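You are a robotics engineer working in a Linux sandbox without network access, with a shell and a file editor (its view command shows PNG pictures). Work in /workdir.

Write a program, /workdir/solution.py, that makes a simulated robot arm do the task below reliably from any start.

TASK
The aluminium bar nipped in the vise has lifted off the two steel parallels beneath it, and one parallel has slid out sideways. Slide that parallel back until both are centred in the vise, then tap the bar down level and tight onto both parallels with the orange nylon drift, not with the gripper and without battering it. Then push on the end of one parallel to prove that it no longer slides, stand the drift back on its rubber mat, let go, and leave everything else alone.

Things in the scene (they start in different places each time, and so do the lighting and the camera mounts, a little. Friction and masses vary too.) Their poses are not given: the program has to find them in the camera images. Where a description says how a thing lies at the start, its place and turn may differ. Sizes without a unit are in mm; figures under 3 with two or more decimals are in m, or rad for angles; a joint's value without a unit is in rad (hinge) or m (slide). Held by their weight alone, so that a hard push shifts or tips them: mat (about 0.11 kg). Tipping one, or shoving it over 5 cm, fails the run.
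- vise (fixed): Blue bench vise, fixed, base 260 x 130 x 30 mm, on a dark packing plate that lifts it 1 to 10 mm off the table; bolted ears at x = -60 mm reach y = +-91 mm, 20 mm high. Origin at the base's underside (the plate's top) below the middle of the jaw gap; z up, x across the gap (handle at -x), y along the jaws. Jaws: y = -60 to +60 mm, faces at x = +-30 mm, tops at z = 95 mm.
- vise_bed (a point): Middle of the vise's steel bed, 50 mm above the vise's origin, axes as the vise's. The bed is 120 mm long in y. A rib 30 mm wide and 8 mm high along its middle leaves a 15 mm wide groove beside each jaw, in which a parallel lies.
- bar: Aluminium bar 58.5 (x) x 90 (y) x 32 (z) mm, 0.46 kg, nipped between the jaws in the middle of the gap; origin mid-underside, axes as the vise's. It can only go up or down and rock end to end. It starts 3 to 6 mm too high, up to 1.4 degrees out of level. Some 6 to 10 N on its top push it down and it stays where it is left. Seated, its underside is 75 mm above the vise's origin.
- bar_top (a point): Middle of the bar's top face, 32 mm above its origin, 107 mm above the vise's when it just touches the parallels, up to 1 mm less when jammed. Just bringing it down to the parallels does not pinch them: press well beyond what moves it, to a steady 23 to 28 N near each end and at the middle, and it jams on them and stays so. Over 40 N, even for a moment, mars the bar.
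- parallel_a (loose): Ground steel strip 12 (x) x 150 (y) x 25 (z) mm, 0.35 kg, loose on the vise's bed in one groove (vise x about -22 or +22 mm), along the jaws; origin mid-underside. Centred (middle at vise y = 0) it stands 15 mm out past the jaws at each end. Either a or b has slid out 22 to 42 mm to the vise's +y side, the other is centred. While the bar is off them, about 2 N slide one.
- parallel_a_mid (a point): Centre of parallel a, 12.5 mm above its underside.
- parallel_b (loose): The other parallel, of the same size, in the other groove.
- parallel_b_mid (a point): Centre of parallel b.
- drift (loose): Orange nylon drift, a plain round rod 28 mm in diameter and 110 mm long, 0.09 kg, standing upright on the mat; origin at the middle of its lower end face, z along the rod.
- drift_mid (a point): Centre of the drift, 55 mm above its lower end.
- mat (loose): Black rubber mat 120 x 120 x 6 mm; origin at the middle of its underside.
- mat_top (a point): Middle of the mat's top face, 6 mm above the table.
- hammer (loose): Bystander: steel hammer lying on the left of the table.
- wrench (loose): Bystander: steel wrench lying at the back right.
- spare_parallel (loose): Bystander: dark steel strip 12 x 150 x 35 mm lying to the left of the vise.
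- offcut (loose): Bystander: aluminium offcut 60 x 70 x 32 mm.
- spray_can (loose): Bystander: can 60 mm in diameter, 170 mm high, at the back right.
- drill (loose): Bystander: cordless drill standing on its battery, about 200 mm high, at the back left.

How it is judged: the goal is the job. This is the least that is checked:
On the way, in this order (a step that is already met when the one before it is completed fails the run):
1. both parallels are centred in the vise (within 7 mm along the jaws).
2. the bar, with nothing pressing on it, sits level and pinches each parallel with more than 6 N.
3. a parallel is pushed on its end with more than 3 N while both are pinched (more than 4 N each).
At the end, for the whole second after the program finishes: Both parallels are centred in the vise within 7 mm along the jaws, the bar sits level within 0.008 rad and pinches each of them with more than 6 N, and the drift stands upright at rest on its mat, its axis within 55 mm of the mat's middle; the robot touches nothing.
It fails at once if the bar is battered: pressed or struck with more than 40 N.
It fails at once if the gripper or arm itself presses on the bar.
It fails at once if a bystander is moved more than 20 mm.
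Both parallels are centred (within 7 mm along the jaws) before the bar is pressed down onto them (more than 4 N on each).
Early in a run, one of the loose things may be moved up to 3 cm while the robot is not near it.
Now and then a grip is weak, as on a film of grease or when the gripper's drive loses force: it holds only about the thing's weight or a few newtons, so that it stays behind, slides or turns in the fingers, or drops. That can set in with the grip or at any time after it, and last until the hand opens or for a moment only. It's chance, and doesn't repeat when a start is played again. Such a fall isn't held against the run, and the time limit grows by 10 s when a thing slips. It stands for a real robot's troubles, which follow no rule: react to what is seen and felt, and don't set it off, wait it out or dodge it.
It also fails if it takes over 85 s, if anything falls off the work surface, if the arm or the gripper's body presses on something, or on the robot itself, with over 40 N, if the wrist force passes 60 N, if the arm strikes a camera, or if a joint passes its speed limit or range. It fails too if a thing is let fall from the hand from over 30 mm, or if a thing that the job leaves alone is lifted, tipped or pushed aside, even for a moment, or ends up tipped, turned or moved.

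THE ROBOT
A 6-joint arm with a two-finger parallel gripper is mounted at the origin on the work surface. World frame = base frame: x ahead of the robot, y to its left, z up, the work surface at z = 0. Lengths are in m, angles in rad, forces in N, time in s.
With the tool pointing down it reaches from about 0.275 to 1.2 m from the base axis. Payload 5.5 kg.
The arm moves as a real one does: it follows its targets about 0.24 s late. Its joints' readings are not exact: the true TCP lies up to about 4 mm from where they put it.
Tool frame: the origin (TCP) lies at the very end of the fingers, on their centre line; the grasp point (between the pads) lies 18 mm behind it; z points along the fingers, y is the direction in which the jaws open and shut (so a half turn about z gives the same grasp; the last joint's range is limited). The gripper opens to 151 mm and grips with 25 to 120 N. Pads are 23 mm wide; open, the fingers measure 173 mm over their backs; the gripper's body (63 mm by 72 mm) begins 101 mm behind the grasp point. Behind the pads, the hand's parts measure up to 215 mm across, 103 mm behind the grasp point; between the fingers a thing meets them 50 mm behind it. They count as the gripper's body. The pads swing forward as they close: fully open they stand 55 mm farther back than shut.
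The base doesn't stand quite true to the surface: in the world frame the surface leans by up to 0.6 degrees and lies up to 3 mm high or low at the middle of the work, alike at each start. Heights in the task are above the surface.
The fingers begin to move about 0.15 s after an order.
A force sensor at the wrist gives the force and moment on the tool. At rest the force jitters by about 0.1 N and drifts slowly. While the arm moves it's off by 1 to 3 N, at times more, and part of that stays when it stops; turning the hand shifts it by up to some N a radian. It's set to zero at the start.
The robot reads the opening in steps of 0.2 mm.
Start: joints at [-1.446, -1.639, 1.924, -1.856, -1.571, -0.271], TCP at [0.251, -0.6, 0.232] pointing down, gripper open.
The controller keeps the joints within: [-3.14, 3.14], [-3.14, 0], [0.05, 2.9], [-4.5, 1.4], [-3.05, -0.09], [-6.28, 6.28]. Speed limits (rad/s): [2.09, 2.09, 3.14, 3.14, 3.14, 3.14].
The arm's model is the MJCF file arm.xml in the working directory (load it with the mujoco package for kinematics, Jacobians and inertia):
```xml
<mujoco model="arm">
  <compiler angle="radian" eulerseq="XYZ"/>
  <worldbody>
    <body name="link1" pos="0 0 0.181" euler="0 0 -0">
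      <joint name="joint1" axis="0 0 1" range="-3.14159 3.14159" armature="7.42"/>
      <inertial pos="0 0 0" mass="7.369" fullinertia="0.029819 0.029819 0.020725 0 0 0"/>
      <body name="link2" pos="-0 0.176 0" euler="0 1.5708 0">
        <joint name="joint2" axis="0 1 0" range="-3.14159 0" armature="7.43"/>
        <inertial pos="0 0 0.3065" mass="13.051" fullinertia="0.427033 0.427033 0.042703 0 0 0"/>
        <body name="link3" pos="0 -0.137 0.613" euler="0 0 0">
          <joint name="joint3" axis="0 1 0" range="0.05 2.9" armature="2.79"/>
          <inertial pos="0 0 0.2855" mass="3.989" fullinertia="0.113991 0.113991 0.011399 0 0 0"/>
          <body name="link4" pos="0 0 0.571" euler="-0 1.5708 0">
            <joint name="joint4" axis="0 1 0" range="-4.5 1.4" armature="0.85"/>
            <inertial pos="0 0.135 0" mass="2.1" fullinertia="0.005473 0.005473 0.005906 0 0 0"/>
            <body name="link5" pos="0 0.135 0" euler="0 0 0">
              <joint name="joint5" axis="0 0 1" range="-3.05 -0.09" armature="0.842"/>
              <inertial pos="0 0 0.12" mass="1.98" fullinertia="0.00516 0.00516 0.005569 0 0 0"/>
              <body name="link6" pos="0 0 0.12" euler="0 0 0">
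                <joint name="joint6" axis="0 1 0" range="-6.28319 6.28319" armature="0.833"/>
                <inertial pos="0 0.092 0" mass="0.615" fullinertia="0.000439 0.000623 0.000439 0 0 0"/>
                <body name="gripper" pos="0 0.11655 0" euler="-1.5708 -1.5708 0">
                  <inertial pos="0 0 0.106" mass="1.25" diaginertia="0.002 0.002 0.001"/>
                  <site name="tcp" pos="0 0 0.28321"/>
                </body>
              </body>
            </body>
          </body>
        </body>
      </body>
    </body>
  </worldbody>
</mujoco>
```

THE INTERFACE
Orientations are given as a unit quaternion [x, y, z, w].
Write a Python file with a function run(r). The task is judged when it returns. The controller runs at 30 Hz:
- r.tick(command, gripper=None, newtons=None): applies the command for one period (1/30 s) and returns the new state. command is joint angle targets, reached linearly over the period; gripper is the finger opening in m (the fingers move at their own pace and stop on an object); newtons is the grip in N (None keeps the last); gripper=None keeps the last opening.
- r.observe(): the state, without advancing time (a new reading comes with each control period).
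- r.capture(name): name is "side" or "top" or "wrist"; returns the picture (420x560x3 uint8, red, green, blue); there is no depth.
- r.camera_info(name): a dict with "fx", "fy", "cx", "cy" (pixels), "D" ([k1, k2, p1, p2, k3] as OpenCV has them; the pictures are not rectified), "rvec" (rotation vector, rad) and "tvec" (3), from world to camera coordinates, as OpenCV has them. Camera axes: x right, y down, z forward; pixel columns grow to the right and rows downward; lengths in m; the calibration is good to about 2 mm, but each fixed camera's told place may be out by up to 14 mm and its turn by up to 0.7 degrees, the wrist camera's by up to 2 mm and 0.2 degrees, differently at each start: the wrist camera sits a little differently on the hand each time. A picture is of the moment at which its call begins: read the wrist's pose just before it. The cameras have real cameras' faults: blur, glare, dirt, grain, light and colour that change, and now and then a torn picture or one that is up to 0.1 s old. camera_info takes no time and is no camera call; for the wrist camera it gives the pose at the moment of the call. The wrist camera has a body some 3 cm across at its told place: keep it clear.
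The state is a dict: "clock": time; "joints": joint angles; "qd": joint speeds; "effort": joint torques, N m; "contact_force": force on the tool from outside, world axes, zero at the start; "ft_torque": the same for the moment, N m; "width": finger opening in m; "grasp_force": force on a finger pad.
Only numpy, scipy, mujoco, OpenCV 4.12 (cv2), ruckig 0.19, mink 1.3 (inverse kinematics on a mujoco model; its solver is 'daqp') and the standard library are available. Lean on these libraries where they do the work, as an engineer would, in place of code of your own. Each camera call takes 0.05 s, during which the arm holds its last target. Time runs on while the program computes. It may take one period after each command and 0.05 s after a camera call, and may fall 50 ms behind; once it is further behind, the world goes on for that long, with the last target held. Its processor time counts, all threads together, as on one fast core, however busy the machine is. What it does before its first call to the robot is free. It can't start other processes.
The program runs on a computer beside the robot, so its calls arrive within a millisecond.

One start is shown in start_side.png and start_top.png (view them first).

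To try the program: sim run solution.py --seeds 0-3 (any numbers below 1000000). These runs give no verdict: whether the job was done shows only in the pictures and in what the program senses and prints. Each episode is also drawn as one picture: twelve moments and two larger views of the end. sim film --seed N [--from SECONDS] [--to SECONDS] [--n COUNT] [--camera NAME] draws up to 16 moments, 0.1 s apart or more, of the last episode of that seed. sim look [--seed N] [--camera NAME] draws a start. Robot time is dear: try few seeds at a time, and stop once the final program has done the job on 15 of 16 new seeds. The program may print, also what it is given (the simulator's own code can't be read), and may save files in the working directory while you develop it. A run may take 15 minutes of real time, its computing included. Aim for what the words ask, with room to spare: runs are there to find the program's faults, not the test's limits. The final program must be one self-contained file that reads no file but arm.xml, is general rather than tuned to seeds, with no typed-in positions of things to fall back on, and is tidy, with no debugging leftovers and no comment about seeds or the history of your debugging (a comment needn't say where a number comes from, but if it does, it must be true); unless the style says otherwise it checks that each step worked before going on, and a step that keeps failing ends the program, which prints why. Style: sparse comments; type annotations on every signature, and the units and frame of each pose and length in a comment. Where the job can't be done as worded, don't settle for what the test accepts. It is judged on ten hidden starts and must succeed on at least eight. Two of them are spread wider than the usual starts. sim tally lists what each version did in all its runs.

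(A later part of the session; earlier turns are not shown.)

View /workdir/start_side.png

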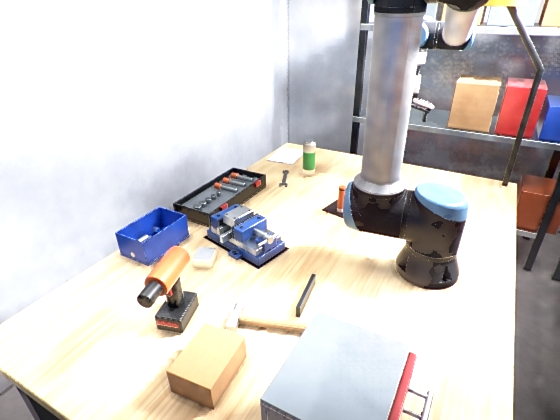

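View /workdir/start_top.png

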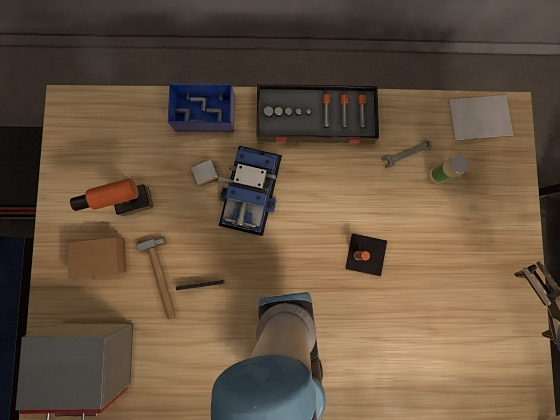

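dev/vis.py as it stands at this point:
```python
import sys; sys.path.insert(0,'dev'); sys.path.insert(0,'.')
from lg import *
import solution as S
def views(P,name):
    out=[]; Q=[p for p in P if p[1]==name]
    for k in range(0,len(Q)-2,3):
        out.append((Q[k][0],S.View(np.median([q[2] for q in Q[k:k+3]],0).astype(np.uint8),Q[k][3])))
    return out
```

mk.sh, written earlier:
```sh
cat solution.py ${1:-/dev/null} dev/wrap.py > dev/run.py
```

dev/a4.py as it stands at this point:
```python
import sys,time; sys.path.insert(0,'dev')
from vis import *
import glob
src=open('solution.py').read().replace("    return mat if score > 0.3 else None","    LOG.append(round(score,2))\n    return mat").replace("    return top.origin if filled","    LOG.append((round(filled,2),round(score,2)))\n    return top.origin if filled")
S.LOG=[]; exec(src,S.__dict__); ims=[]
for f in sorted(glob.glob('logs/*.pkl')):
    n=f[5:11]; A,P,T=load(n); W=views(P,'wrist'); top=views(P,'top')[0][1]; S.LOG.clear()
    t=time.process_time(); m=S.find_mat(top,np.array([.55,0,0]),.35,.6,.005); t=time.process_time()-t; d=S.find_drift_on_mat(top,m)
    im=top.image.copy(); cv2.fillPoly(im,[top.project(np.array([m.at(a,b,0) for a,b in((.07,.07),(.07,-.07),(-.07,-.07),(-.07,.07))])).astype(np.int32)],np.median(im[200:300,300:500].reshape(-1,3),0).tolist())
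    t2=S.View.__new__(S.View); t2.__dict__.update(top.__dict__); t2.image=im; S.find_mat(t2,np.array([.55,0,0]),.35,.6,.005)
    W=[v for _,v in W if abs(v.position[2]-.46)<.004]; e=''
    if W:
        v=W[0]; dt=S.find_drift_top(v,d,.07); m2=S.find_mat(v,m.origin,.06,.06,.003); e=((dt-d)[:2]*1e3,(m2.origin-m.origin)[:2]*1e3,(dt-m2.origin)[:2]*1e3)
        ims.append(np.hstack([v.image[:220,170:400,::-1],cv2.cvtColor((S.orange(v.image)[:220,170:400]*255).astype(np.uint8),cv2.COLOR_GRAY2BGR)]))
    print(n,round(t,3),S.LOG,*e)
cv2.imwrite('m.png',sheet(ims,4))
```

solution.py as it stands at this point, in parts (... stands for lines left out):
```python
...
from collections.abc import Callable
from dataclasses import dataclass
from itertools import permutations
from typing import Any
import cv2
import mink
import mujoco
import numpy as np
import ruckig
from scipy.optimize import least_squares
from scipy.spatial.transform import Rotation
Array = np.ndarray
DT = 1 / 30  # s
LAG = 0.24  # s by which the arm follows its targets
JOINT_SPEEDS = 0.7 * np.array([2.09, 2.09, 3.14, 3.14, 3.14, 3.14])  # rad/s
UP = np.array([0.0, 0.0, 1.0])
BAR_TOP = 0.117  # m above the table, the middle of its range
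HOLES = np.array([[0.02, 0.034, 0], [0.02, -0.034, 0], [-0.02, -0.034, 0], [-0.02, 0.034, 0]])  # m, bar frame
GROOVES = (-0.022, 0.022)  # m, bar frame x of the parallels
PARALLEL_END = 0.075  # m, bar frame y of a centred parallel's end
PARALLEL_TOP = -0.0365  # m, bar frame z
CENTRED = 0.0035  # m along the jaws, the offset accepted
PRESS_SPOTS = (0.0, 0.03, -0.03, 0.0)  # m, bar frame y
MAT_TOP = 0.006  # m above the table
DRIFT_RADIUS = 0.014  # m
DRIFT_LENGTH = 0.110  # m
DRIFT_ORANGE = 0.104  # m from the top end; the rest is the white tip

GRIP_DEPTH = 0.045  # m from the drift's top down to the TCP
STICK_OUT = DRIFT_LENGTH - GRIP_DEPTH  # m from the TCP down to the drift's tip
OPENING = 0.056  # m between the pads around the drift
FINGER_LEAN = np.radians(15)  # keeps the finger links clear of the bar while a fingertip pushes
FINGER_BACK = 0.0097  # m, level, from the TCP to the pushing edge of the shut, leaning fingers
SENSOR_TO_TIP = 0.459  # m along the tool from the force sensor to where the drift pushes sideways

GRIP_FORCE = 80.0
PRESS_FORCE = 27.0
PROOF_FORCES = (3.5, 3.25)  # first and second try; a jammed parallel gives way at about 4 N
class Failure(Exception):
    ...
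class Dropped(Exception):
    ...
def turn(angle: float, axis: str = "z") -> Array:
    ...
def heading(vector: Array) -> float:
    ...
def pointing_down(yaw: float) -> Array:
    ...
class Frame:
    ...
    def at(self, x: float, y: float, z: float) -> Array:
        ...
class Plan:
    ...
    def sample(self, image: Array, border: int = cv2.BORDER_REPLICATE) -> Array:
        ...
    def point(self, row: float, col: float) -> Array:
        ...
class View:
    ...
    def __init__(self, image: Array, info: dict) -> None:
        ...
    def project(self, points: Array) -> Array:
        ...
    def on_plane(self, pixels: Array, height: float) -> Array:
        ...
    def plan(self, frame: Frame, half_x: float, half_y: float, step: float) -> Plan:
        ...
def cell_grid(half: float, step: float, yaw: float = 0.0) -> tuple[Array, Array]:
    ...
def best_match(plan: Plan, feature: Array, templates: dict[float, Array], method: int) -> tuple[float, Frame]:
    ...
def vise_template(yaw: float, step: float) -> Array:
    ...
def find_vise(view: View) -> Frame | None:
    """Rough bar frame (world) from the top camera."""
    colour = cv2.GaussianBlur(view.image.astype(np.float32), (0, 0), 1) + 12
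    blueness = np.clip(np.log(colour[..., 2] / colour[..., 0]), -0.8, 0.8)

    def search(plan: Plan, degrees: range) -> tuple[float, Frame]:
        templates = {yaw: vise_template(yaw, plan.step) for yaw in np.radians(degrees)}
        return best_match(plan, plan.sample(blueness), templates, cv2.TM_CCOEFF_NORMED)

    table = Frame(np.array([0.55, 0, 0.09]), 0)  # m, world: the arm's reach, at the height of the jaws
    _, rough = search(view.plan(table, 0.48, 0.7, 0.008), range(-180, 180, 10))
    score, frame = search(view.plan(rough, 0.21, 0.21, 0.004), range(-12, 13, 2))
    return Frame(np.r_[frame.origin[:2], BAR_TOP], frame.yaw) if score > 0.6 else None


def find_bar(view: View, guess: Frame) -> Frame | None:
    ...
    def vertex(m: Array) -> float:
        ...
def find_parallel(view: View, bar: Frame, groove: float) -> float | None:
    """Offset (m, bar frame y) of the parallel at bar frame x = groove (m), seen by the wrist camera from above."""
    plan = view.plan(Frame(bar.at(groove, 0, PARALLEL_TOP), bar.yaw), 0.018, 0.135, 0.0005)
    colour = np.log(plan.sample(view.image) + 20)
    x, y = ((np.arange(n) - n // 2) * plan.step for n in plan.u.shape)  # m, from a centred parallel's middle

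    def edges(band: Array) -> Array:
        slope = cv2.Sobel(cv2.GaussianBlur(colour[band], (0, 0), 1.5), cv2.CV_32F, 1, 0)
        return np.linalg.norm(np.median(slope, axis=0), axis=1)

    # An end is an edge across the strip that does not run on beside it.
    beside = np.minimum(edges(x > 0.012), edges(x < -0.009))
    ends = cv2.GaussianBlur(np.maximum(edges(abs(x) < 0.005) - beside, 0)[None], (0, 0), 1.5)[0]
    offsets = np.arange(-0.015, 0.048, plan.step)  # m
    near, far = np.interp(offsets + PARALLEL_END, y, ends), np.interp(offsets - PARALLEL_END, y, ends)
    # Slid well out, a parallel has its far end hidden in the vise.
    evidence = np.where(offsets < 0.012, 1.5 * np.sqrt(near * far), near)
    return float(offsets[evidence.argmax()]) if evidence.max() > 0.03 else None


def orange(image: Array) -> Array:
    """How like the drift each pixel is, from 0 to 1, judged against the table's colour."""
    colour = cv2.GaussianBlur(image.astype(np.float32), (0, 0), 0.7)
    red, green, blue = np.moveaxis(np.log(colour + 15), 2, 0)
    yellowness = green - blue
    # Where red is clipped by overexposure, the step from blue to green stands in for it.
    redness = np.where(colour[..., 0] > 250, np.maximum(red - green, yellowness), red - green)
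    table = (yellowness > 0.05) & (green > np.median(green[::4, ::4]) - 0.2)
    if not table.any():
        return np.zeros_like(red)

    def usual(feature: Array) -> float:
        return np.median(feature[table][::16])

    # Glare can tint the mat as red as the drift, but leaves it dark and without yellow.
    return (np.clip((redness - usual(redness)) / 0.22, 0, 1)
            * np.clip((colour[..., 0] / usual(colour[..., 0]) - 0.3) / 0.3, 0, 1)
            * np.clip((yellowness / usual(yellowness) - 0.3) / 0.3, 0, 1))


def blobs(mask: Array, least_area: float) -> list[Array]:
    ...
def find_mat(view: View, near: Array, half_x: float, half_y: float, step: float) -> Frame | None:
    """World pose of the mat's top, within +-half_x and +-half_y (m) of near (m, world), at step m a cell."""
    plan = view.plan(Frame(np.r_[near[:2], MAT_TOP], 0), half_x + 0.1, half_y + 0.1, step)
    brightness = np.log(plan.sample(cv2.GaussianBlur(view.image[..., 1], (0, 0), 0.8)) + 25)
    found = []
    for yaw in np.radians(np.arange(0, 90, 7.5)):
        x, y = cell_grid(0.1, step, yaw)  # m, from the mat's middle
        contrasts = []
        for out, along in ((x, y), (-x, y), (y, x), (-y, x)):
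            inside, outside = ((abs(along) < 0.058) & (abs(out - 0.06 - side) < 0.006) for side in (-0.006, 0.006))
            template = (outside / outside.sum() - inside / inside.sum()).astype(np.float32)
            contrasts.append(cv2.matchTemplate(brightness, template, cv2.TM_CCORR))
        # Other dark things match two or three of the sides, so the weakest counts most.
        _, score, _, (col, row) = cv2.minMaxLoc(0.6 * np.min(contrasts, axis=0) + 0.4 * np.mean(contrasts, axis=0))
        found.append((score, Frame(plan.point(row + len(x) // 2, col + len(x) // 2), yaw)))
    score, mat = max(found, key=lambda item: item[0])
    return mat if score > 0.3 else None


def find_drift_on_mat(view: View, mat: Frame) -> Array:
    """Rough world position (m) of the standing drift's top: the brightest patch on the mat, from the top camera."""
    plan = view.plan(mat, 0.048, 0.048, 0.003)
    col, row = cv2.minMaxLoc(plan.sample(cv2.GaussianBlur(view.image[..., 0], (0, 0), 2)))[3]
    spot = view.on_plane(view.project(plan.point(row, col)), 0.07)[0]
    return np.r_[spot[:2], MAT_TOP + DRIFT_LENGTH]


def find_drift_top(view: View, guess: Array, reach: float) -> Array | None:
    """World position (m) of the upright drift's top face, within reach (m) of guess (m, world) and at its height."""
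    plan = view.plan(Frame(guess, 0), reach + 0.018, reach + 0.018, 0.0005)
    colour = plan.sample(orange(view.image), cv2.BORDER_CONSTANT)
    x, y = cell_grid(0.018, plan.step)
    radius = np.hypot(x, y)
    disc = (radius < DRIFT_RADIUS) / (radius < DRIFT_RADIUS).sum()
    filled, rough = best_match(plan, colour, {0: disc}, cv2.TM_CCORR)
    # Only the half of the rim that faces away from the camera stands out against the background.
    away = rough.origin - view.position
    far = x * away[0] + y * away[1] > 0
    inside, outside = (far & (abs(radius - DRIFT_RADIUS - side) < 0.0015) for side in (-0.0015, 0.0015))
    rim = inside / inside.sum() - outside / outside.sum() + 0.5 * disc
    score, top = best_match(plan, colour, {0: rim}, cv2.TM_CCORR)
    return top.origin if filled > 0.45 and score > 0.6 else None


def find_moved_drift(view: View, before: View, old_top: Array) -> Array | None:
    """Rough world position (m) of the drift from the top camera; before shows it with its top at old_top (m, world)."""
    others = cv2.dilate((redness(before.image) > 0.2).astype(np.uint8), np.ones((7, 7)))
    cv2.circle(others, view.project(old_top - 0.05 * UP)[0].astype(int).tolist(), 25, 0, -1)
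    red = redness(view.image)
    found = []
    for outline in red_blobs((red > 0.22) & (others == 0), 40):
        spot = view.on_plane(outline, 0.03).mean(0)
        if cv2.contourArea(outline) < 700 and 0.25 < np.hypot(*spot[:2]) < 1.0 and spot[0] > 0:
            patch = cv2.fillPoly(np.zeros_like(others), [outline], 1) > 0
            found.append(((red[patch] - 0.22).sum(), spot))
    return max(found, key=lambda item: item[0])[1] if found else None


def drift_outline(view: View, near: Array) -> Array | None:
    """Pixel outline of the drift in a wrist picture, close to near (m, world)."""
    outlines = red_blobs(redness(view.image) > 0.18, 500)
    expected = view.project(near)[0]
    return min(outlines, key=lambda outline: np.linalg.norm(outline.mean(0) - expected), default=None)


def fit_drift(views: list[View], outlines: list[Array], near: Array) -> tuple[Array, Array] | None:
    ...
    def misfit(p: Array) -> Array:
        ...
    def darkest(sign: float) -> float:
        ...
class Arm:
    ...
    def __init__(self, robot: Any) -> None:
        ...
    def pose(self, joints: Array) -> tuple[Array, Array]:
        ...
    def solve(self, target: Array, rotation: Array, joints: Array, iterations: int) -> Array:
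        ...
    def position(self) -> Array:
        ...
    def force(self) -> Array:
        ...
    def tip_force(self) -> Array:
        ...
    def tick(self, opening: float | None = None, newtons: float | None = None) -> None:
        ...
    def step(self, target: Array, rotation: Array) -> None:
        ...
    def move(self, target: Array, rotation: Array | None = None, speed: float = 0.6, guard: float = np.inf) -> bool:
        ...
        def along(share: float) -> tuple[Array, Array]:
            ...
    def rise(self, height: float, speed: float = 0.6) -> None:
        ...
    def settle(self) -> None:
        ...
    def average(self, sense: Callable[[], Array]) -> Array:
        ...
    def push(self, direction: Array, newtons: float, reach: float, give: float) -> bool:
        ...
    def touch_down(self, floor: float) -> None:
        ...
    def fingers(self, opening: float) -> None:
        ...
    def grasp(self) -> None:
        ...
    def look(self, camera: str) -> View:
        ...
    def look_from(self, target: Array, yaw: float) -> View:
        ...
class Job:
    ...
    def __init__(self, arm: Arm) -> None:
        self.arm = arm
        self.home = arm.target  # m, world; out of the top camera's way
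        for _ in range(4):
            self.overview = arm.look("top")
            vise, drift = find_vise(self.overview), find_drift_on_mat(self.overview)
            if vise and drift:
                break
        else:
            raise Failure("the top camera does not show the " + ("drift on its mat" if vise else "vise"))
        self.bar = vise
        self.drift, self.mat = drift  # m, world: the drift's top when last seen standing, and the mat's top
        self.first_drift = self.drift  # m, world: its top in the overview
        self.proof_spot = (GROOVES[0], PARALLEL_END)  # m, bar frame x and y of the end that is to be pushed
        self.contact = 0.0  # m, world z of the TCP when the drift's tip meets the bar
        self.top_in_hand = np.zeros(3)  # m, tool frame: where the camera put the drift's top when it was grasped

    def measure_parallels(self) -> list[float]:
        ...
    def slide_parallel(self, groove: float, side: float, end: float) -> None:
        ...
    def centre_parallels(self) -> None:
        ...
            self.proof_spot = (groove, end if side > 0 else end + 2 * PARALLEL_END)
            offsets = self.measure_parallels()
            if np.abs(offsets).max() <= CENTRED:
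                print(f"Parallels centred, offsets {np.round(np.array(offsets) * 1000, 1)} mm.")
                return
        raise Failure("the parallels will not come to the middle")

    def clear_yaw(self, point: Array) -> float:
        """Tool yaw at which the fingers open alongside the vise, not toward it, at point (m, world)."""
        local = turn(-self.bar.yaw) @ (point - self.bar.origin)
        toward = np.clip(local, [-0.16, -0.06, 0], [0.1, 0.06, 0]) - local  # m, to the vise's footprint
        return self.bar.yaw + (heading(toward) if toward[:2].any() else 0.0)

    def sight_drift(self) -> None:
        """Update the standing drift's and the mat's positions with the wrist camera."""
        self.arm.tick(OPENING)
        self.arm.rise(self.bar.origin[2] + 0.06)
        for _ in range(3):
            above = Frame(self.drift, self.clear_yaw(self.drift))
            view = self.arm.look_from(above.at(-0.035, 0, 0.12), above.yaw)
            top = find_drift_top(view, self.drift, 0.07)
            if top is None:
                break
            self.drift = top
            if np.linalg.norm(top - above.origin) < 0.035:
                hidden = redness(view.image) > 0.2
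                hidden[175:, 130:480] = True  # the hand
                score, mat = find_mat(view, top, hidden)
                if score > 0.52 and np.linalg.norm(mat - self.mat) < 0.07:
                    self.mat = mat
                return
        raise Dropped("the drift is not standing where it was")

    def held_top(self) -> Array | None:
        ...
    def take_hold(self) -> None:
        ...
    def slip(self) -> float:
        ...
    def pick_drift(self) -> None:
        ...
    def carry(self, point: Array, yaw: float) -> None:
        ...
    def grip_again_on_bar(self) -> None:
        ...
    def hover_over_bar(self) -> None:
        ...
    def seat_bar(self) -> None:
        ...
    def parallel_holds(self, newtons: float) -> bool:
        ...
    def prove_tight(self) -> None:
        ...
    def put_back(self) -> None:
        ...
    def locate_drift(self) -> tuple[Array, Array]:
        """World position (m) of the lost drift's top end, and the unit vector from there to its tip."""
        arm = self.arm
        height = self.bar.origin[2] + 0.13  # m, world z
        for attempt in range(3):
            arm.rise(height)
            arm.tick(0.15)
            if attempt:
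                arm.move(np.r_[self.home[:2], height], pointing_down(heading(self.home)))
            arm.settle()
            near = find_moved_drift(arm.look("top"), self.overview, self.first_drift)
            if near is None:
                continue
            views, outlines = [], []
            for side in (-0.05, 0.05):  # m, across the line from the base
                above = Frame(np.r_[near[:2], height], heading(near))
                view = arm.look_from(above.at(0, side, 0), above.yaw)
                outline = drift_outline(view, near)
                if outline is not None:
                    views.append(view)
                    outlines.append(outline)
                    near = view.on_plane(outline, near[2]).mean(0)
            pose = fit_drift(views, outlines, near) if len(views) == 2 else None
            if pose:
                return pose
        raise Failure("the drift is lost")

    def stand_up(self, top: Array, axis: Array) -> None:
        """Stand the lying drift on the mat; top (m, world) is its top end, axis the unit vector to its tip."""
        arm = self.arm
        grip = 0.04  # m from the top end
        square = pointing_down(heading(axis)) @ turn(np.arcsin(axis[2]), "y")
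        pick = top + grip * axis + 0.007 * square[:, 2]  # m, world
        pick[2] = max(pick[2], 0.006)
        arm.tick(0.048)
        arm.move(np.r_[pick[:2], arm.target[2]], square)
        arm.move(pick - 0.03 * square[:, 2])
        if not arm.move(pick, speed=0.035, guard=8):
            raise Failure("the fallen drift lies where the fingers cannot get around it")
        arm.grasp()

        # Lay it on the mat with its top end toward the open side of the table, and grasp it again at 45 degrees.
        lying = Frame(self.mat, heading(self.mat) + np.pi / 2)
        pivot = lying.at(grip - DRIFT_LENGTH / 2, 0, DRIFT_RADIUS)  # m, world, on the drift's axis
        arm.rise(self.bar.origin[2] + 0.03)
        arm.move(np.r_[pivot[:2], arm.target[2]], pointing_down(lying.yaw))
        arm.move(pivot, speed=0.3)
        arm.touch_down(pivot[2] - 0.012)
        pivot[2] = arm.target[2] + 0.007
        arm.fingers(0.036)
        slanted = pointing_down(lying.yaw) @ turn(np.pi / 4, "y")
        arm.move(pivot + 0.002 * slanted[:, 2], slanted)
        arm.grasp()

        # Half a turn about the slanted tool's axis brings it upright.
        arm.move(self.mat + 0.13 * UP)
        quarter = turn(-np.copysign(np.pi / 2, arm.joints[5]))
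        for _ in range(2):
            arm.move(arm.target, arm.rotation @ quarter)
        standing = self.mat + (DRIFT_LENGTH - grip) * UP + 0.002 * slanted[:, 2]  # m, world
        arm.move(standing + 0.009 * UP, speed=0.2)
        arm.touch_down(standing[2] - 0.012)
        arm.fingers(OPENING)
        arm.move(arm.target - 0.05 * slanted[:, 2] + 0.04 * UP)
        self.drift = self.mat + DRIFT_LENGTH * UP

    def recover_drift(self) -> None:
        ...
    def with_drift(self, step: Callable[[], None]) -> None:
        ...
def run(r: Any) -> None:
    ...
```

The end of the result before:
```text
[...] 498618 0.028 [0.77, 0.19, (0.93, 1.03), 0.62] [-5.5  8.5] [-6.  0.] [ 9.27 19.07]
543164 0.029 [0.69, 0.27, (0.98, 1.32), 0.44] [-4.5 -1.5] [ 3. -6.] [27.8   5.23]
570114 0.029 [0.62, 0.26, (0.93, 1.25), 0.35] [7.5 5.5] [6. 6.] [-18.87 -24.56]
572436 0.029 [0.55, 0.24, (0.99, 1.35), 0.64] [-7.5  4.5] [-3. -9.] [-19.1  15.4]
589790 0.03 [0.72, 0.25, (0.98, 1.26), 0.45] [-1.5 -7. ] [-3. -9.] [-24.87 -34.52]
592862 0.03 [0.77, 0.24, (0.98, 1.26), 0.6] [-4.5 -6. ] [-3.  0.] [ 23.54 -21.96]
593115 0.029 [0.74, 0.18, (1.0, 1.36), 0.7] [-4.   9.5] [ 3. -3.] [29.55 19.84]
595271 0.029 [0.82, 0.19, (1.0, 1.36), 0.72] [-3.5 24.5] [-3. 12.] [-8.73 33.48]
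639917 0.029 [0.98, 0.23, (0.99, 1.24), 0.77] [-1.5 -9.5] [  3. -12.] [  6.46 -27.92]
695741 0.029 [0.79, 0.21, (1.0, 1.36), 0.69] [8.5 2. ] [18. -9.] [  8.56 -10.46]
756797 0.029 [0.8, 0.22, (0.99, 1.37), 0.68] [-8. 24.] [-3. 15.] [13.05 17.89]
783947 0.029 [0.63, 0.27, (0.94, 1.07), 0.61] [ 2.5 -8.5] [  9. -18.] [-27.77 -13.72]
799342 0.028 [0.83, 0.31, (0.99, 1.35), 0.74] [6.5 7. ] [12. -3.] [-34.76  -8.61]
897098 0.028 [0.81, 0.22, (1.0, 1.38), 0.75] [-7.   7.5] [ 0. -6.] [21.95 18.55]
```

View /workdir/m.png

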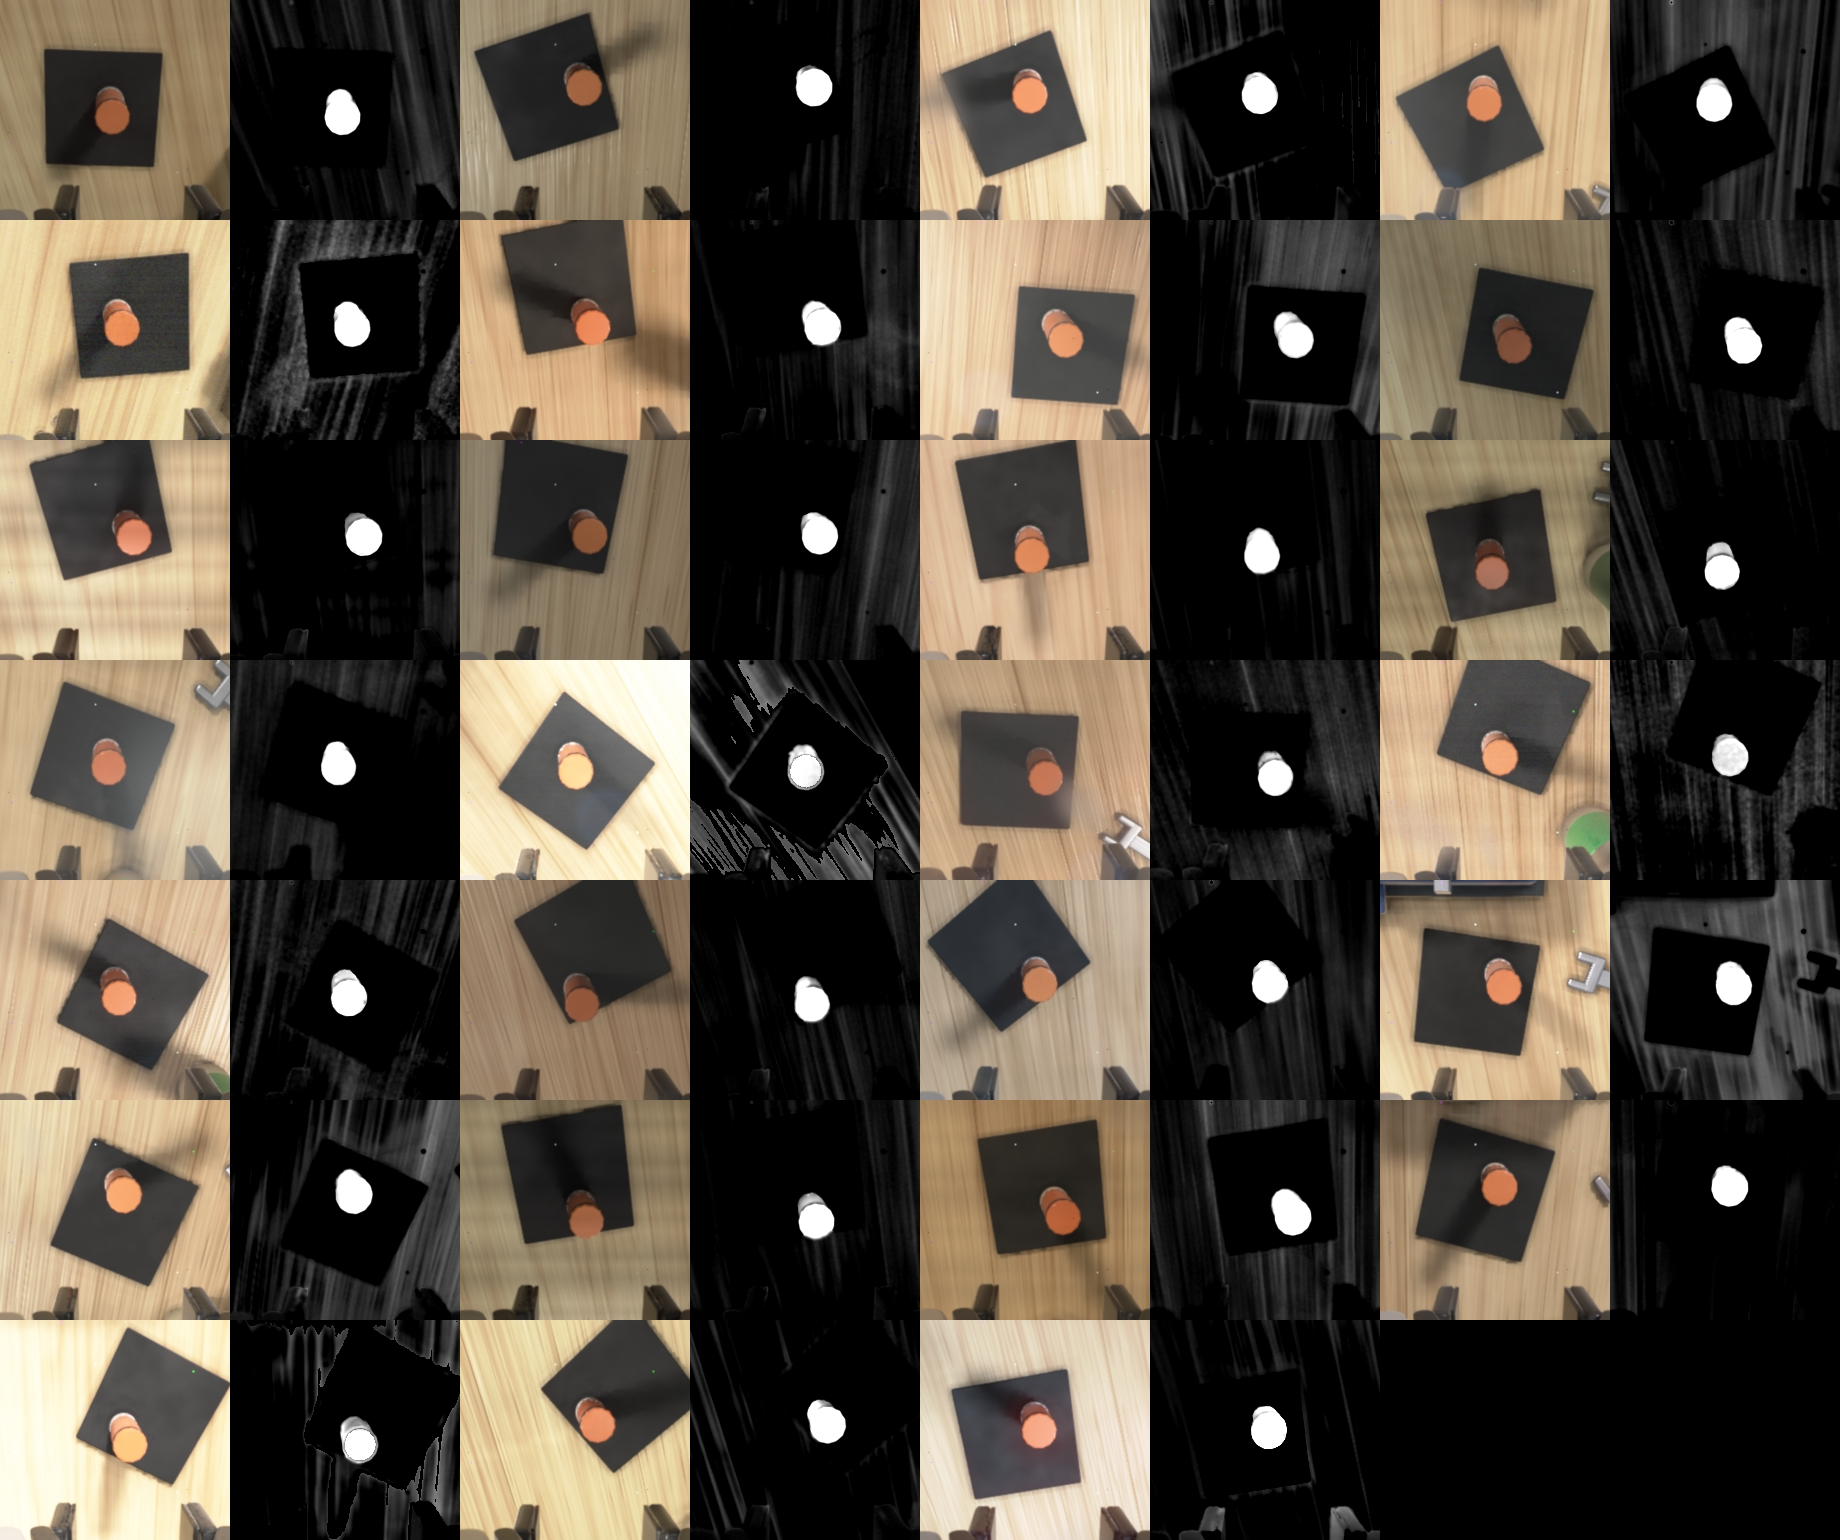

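```bash
cd /workdir; python - <<'E'
s=open('solution.py').read()
def rep(a,b):
    global s
    assert s.count(a)==1,(s.count(a),a); s=s.replace(a,b)
def between(a,b,new):
    global s
    i=s.index(a); j=s.index(b,i); s=s[:i]+new+s[j:]
between('    colour = np.log(plan.sample(view.image) + 20)','def orange(','''    red, green, blue = np.moveaxis(np.log(plan.sample(view.image) + 20), 2, 0)
    colour = np.dstack([green, 3.5 * (red - blue)])  # steel differs from wood in hue more than in brightness
    x, y = ((np.arange(n) - n // 2) * plan.step for n in plan.u.shape)  # m, from a centred parallel's middle
    bands = [colour[rows] for rows in (abs(x) < 0.005, x > 0.012, x < -0.009)]

    def edges(band: Array) -> Array:
        slope = cv2.Sobel(cv2.GaussianBlur(band, (0, 0), 1.5), cv2.CV_32F, 1, 0)
        return np.linalg.norm(np.median(slope, axis=0), axis=1)

    # An end is an edge across the strip that does not run on beside it.
    across, *beside = map(edges, bands)
    ends = cv2.GaussianBlur(np.maximum(across - np.minimum(*beside), 0)[None], (0, 0), 1.5)[0]
    offsets = np.arange(-0.015, 0.05, plan.step)  # m
    near, far = np.interp(offsets + PARALLEL_END, y, ends), np.interp(offsets - PARALLEL_END, y, ends)
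    # Slid well out, a parallel has its far end hidden in the vise; its shaft must then lead up to the near end.
    strip, *flanks = (np.median(band, axis=0) for band in bands)
    contrast = np.linalg.norm(strip - np.array(flanks), axis=2).min(0)
    shaft = np.array([np.percentile(contrast[(y > PARALLEL_END + 0.003) & (y < PARALLEL_END + offset - 0.002)], 30)
                      for offset in np.maximum(offsets, 0.012)])
    evidence = np.where(offsets < 0.012, np.sqrt(near * far), np.minimum(near, 2 * shaft))
    return float(offsets[evidence.argmax()]) if evidence.max() > 0.08 else None


''')
rep("return mat if score > 0.3 else None","return mat if score > 0.25 else None")
rep('''def find_drift_top(''','''def find_can(view: View) -> Array | None:
    """Rough world position (m) of the spray can's green label, from the top camera."""
    red, green, blue = np.moveaxis(np.log(cv2.GaussianBlur(view.image.astype(np.float32), (0, 0), 1) + 25), 2, 0)
    labels = [view.on_plane(outline, 0.085).mean(0) for outline in blobs(green - np.maximum(red, blue) > 0.08, 40)]
    return min(labels, key=lambda label: np.linalg.norm(label - WORK_AREA), default=None)


def find_drift_top(''')
rep('''
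BAR_TOP = ''','''WORK_AREA = np.array([0.55, 0.0, 0.09])  # m, world: the middle of what the top camera searches, at the jaws' height

BAR_TOP = ''')
rep('''    table = Frame(np.array([0.55, 0, 0.09]), 0)  # m, world: the arm's reach, at the height of the jaws
    _, rough = search(view.plan(table, 0.48''','''    _, rough = search(view.plan(Frame(WORK_AREA, 0), 0.48''')
between('    others = cv2.dilate((redness','    expected = view','''    others = cv2.dilate((orange(before.image) > 0.5).astype(np.uint8), np.ones((7, 7)))
    cv2.circle(others, view.project(old_top - 0.05 * UP)[0].astype(int).tolist(), 25, 0, -1)
    colour = orange(view.image)
    found = []
    for outline in blobs((colour > 0.65) & (others == 0), 40):
        spot = view.on_plane(outline, 0.03).mean(0)
        if cv2.contourArea(outline) < 700 and 0.25 < np.hypot(*spot[:2]) < 1.0 and spot[0] > 0:
            patch = cv2.fillPoly(np.zeros_like(others), [outline], 1) > 0
            found.append(((colour[patch] - 0.75).sum(), spot))
    return max(found, key=lambda item: item[0])[1] if found else None


def drift_outline(view: View, near: Array) -> Array | None:
    """Pixel outline of the drift in a wrist picture, close to near (m, world)."""
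    outlines = blobs(orange(view.image) > 0.75, 500)
''')
between('            vise, drift = find_vise','        self.first_drift','''            vise, mat = find_vise(self.overview), find_mat(self.overview, WORK_AREA, 0.35, 0.6, 0.005)
            if vise and mat:
                break
        else:
            raise Failure("the top camera does not show the " + ("mat" if vise else "vise"))
        self.bar = vise
        self.can = find_can(self.overview)  # m, world
        self.mat = mat.origin  # m, world: the middle of its top
        self.drift = find_drift_on_mat(self.overview, mat)  # m, world: its top when last seen standing
''')
between('    def clear_yaw(','    def sight_drift','''    def clearance(self, point: Array) -> float:
        """Level distance (m) from point (m, world) to the nearer of the vise and the spray can."""
        local = (turn(-self.bar.yaw) @ (point - self.bar.origin))[:2]  # m, bar frame
        vise = np.linalg.norm(local - np.clip(local, [-0.16, -PARALLEL_END], [0.1, PARALLEL_END]))
        return vise if self.can is None else min(vise, np.linalg.norm((point - self.can)[:2]) - 0.03)

    def clear_yaw(self, point: Array) -> float:
        """Tool yaw, as near the vise's as may be, that leaves room for the open fingers at point (m, world)."""
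        def room(yaw: float) -> float:
            return min(0.05, *(self.clearance(Frame(point, yaw).at(0, side, 0)) for side in (-0.06, 0.06)))

        return max(self.bar.yaw + np.radians([0, 30, -30, 60, -60, 90]), key=room)

''')
between('            view = self.arm.look_from(above.at(-0.035','        raise Dropped("the drift is not st','''            view = self.arm.look_from(above.at(-0.03, 0, 0.125), above.yaw)
            top = find_drift_top(view, self.drift, 0.07)
            if top is None:
                break
            self.drift = top
            if np.linalg.norm(top - above.origin) < 0.035:
                mat = find_mat(view, self.mat, 0.06, 0.06, 0.003)
                self.mat = mat.origin if mat else self.mat
                return
''')
rep("OPENING = 0.056","OPENING = 0.05")
rep("arm.tick(0.048)","arm.tick(OPENING)")
rep('''        # Lay it on the mat with its top end toward the open side of the table, and grasp it again at 45 degrees.
        lying = Frame(self.mat, heading(self.mat) + np.pi / 2)
''','''        def room(frame: Frame) -> float:
            return min(0.1, *(self.clearance(frame.at(-back, 0, 0)) for back in (0.1, 0.15, 0.2)))

        # Lay it on the mat with its top end toward open table, and grasp it again with the hand leaning that way.
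        lying = max((Frame(self.mat, heading(self.mat) + np.radians(angle)) for angle in (90, 70, 120, 150, 180)),
                    key=room)
''')
open('solution.py','w').write(s)
E
python - <<'E'
import sys; sys.path.insert(0,'/workdir/dev')
import os; os.chdir('/workdir')
from vis import *
import glob
for f in sorted(glob.glob('logs/*.pkl')):
    n=f[5:11]; A,P,T=load(n); top=views(P,'top')[0][1]; c=S.find_can(top); m=S.find_mat(top,S.WORK_AREA,.35,.6,.005); d=S.find_drift_on_mat(top,m); print(n,c, None if c is None else round(np.linalg.norm((c-d)[:2]),3))
E
cat > dev/t4.py <<'E'

_carry=Job.carry; _n=[0]
def _c(self,point,yaw):
    _n[0]+=1
    if _n[0]==1:
        a=self.arm; a.rise(self.bar.origin[2]+STICK_OUT+.025,.3); st=a.step; k=[0]
        def step(t,R):
            k[0]+=1
            if k[0]==DROP_AT: a.tick(.034)
            if k[0]==DROP_AT+9: a.tick(0.)
            st(t,R)
        a.step=step
    _carry(self,point,yaw)
Job.carry=_c; DROP_AT=3
_fit=fit_drift
def fit_drift(*a):
    r=_fit(*a); print('fit',r); return r
E
sh dev/mk.sh dev/t4.py; sim run dev/run.py --seeds 11,23
```

```text
036592 [ 0.65 -0.43  0.08] 0.146
118159 [ 0.63 -0.45  0.08] 0.167
158371 [ 0.62 -0.52  0.08] 0.279
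227111 None None
251047 [ 0.63 -0.48  0.08] 0.172
271057 [ 0.59 -0.45  0.08] 0.245
272369 None None
277535 [ 0.6  -0.46  0.08] 0.185
293213 None None
309710 [ 0.6  -0.46  0.08] 0.234
329337 None None
369398 [ 0.6  -0.44  0.08] 0.28
399042 [ 0.58 -0.49  0.08] 0.246
434118 [ 0.62 -0.49  0.08] 0.299
461728 None None
492811 [ 0.61 -0.49  0.08] 0.122
498618 [ 0.64 -0.45  0.08] 0.348
543164 None None
570114 [ 0.66 -0.49  0.08] 0.117
572436 [ 0.66 -0.42  0.08] 0.123
589790 [ 0.64 -0.44  0.08] 0.215
592862 [ 0.63 -0.48  0.08] 0.209
593115 [ 0.58 -0.46  0.08] 0.176
595271 [ 0.57 -0.45  0.08] 0.145
639917 None None
695741 [ 0.58 -0.46  0.08] 0.135
756797 [ 0.58 -0.48  0.08] 0.181
783947 [ 0.58 -0.46  0.08] 0.155
799342 [ 0.62 -0.41  0.08] 0.152
897098 None None
seed 11: ran (64.33 s)
  peaks (forces smoothed over 0.04 s; joint_speed as a share of its limit): {'wrist_N': 26.66, 'joint_speed': 0.66}
  printed:
    log 369398
    8.3 Parallels centred, offsets [-1.   1.5] mm.
    14.7 Looking for the drift: the drift slid out of the fingers.
    25.3 fit (array([ 0.33516562, -0.38813656,  0.11671321]), array([-0.06959513,  0.05256786, -0.99618931]))
    48.7 Bar seated, depths within 0.11 mm.
    55.6 The parallel holds against 3.5 N.
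    62.9 Done: the drift stands on its mat.
seed 23: ran (30.4 s)
  peaks (forces smoothed over 0.04 s; joint_speed as a share of its limit): {'wrist_N': 8.68, 'joint_speed': 0.56}
  printed:
    log 293213
    8.3 Parallels centred, offsets [0. 0.] mm.
    14.6 Looking for the drift: the drift slid out of the fingers.
    18.6 fit None
    23.8 fit None
    28.9 fit None
    28.9 Stopped: the drift is lost.
seed 11 drawn, picture: /workdir/pics/film_40_11.png
seed 23 drawn, picture: /workdir/pics/film_40_23.png
2 run
```

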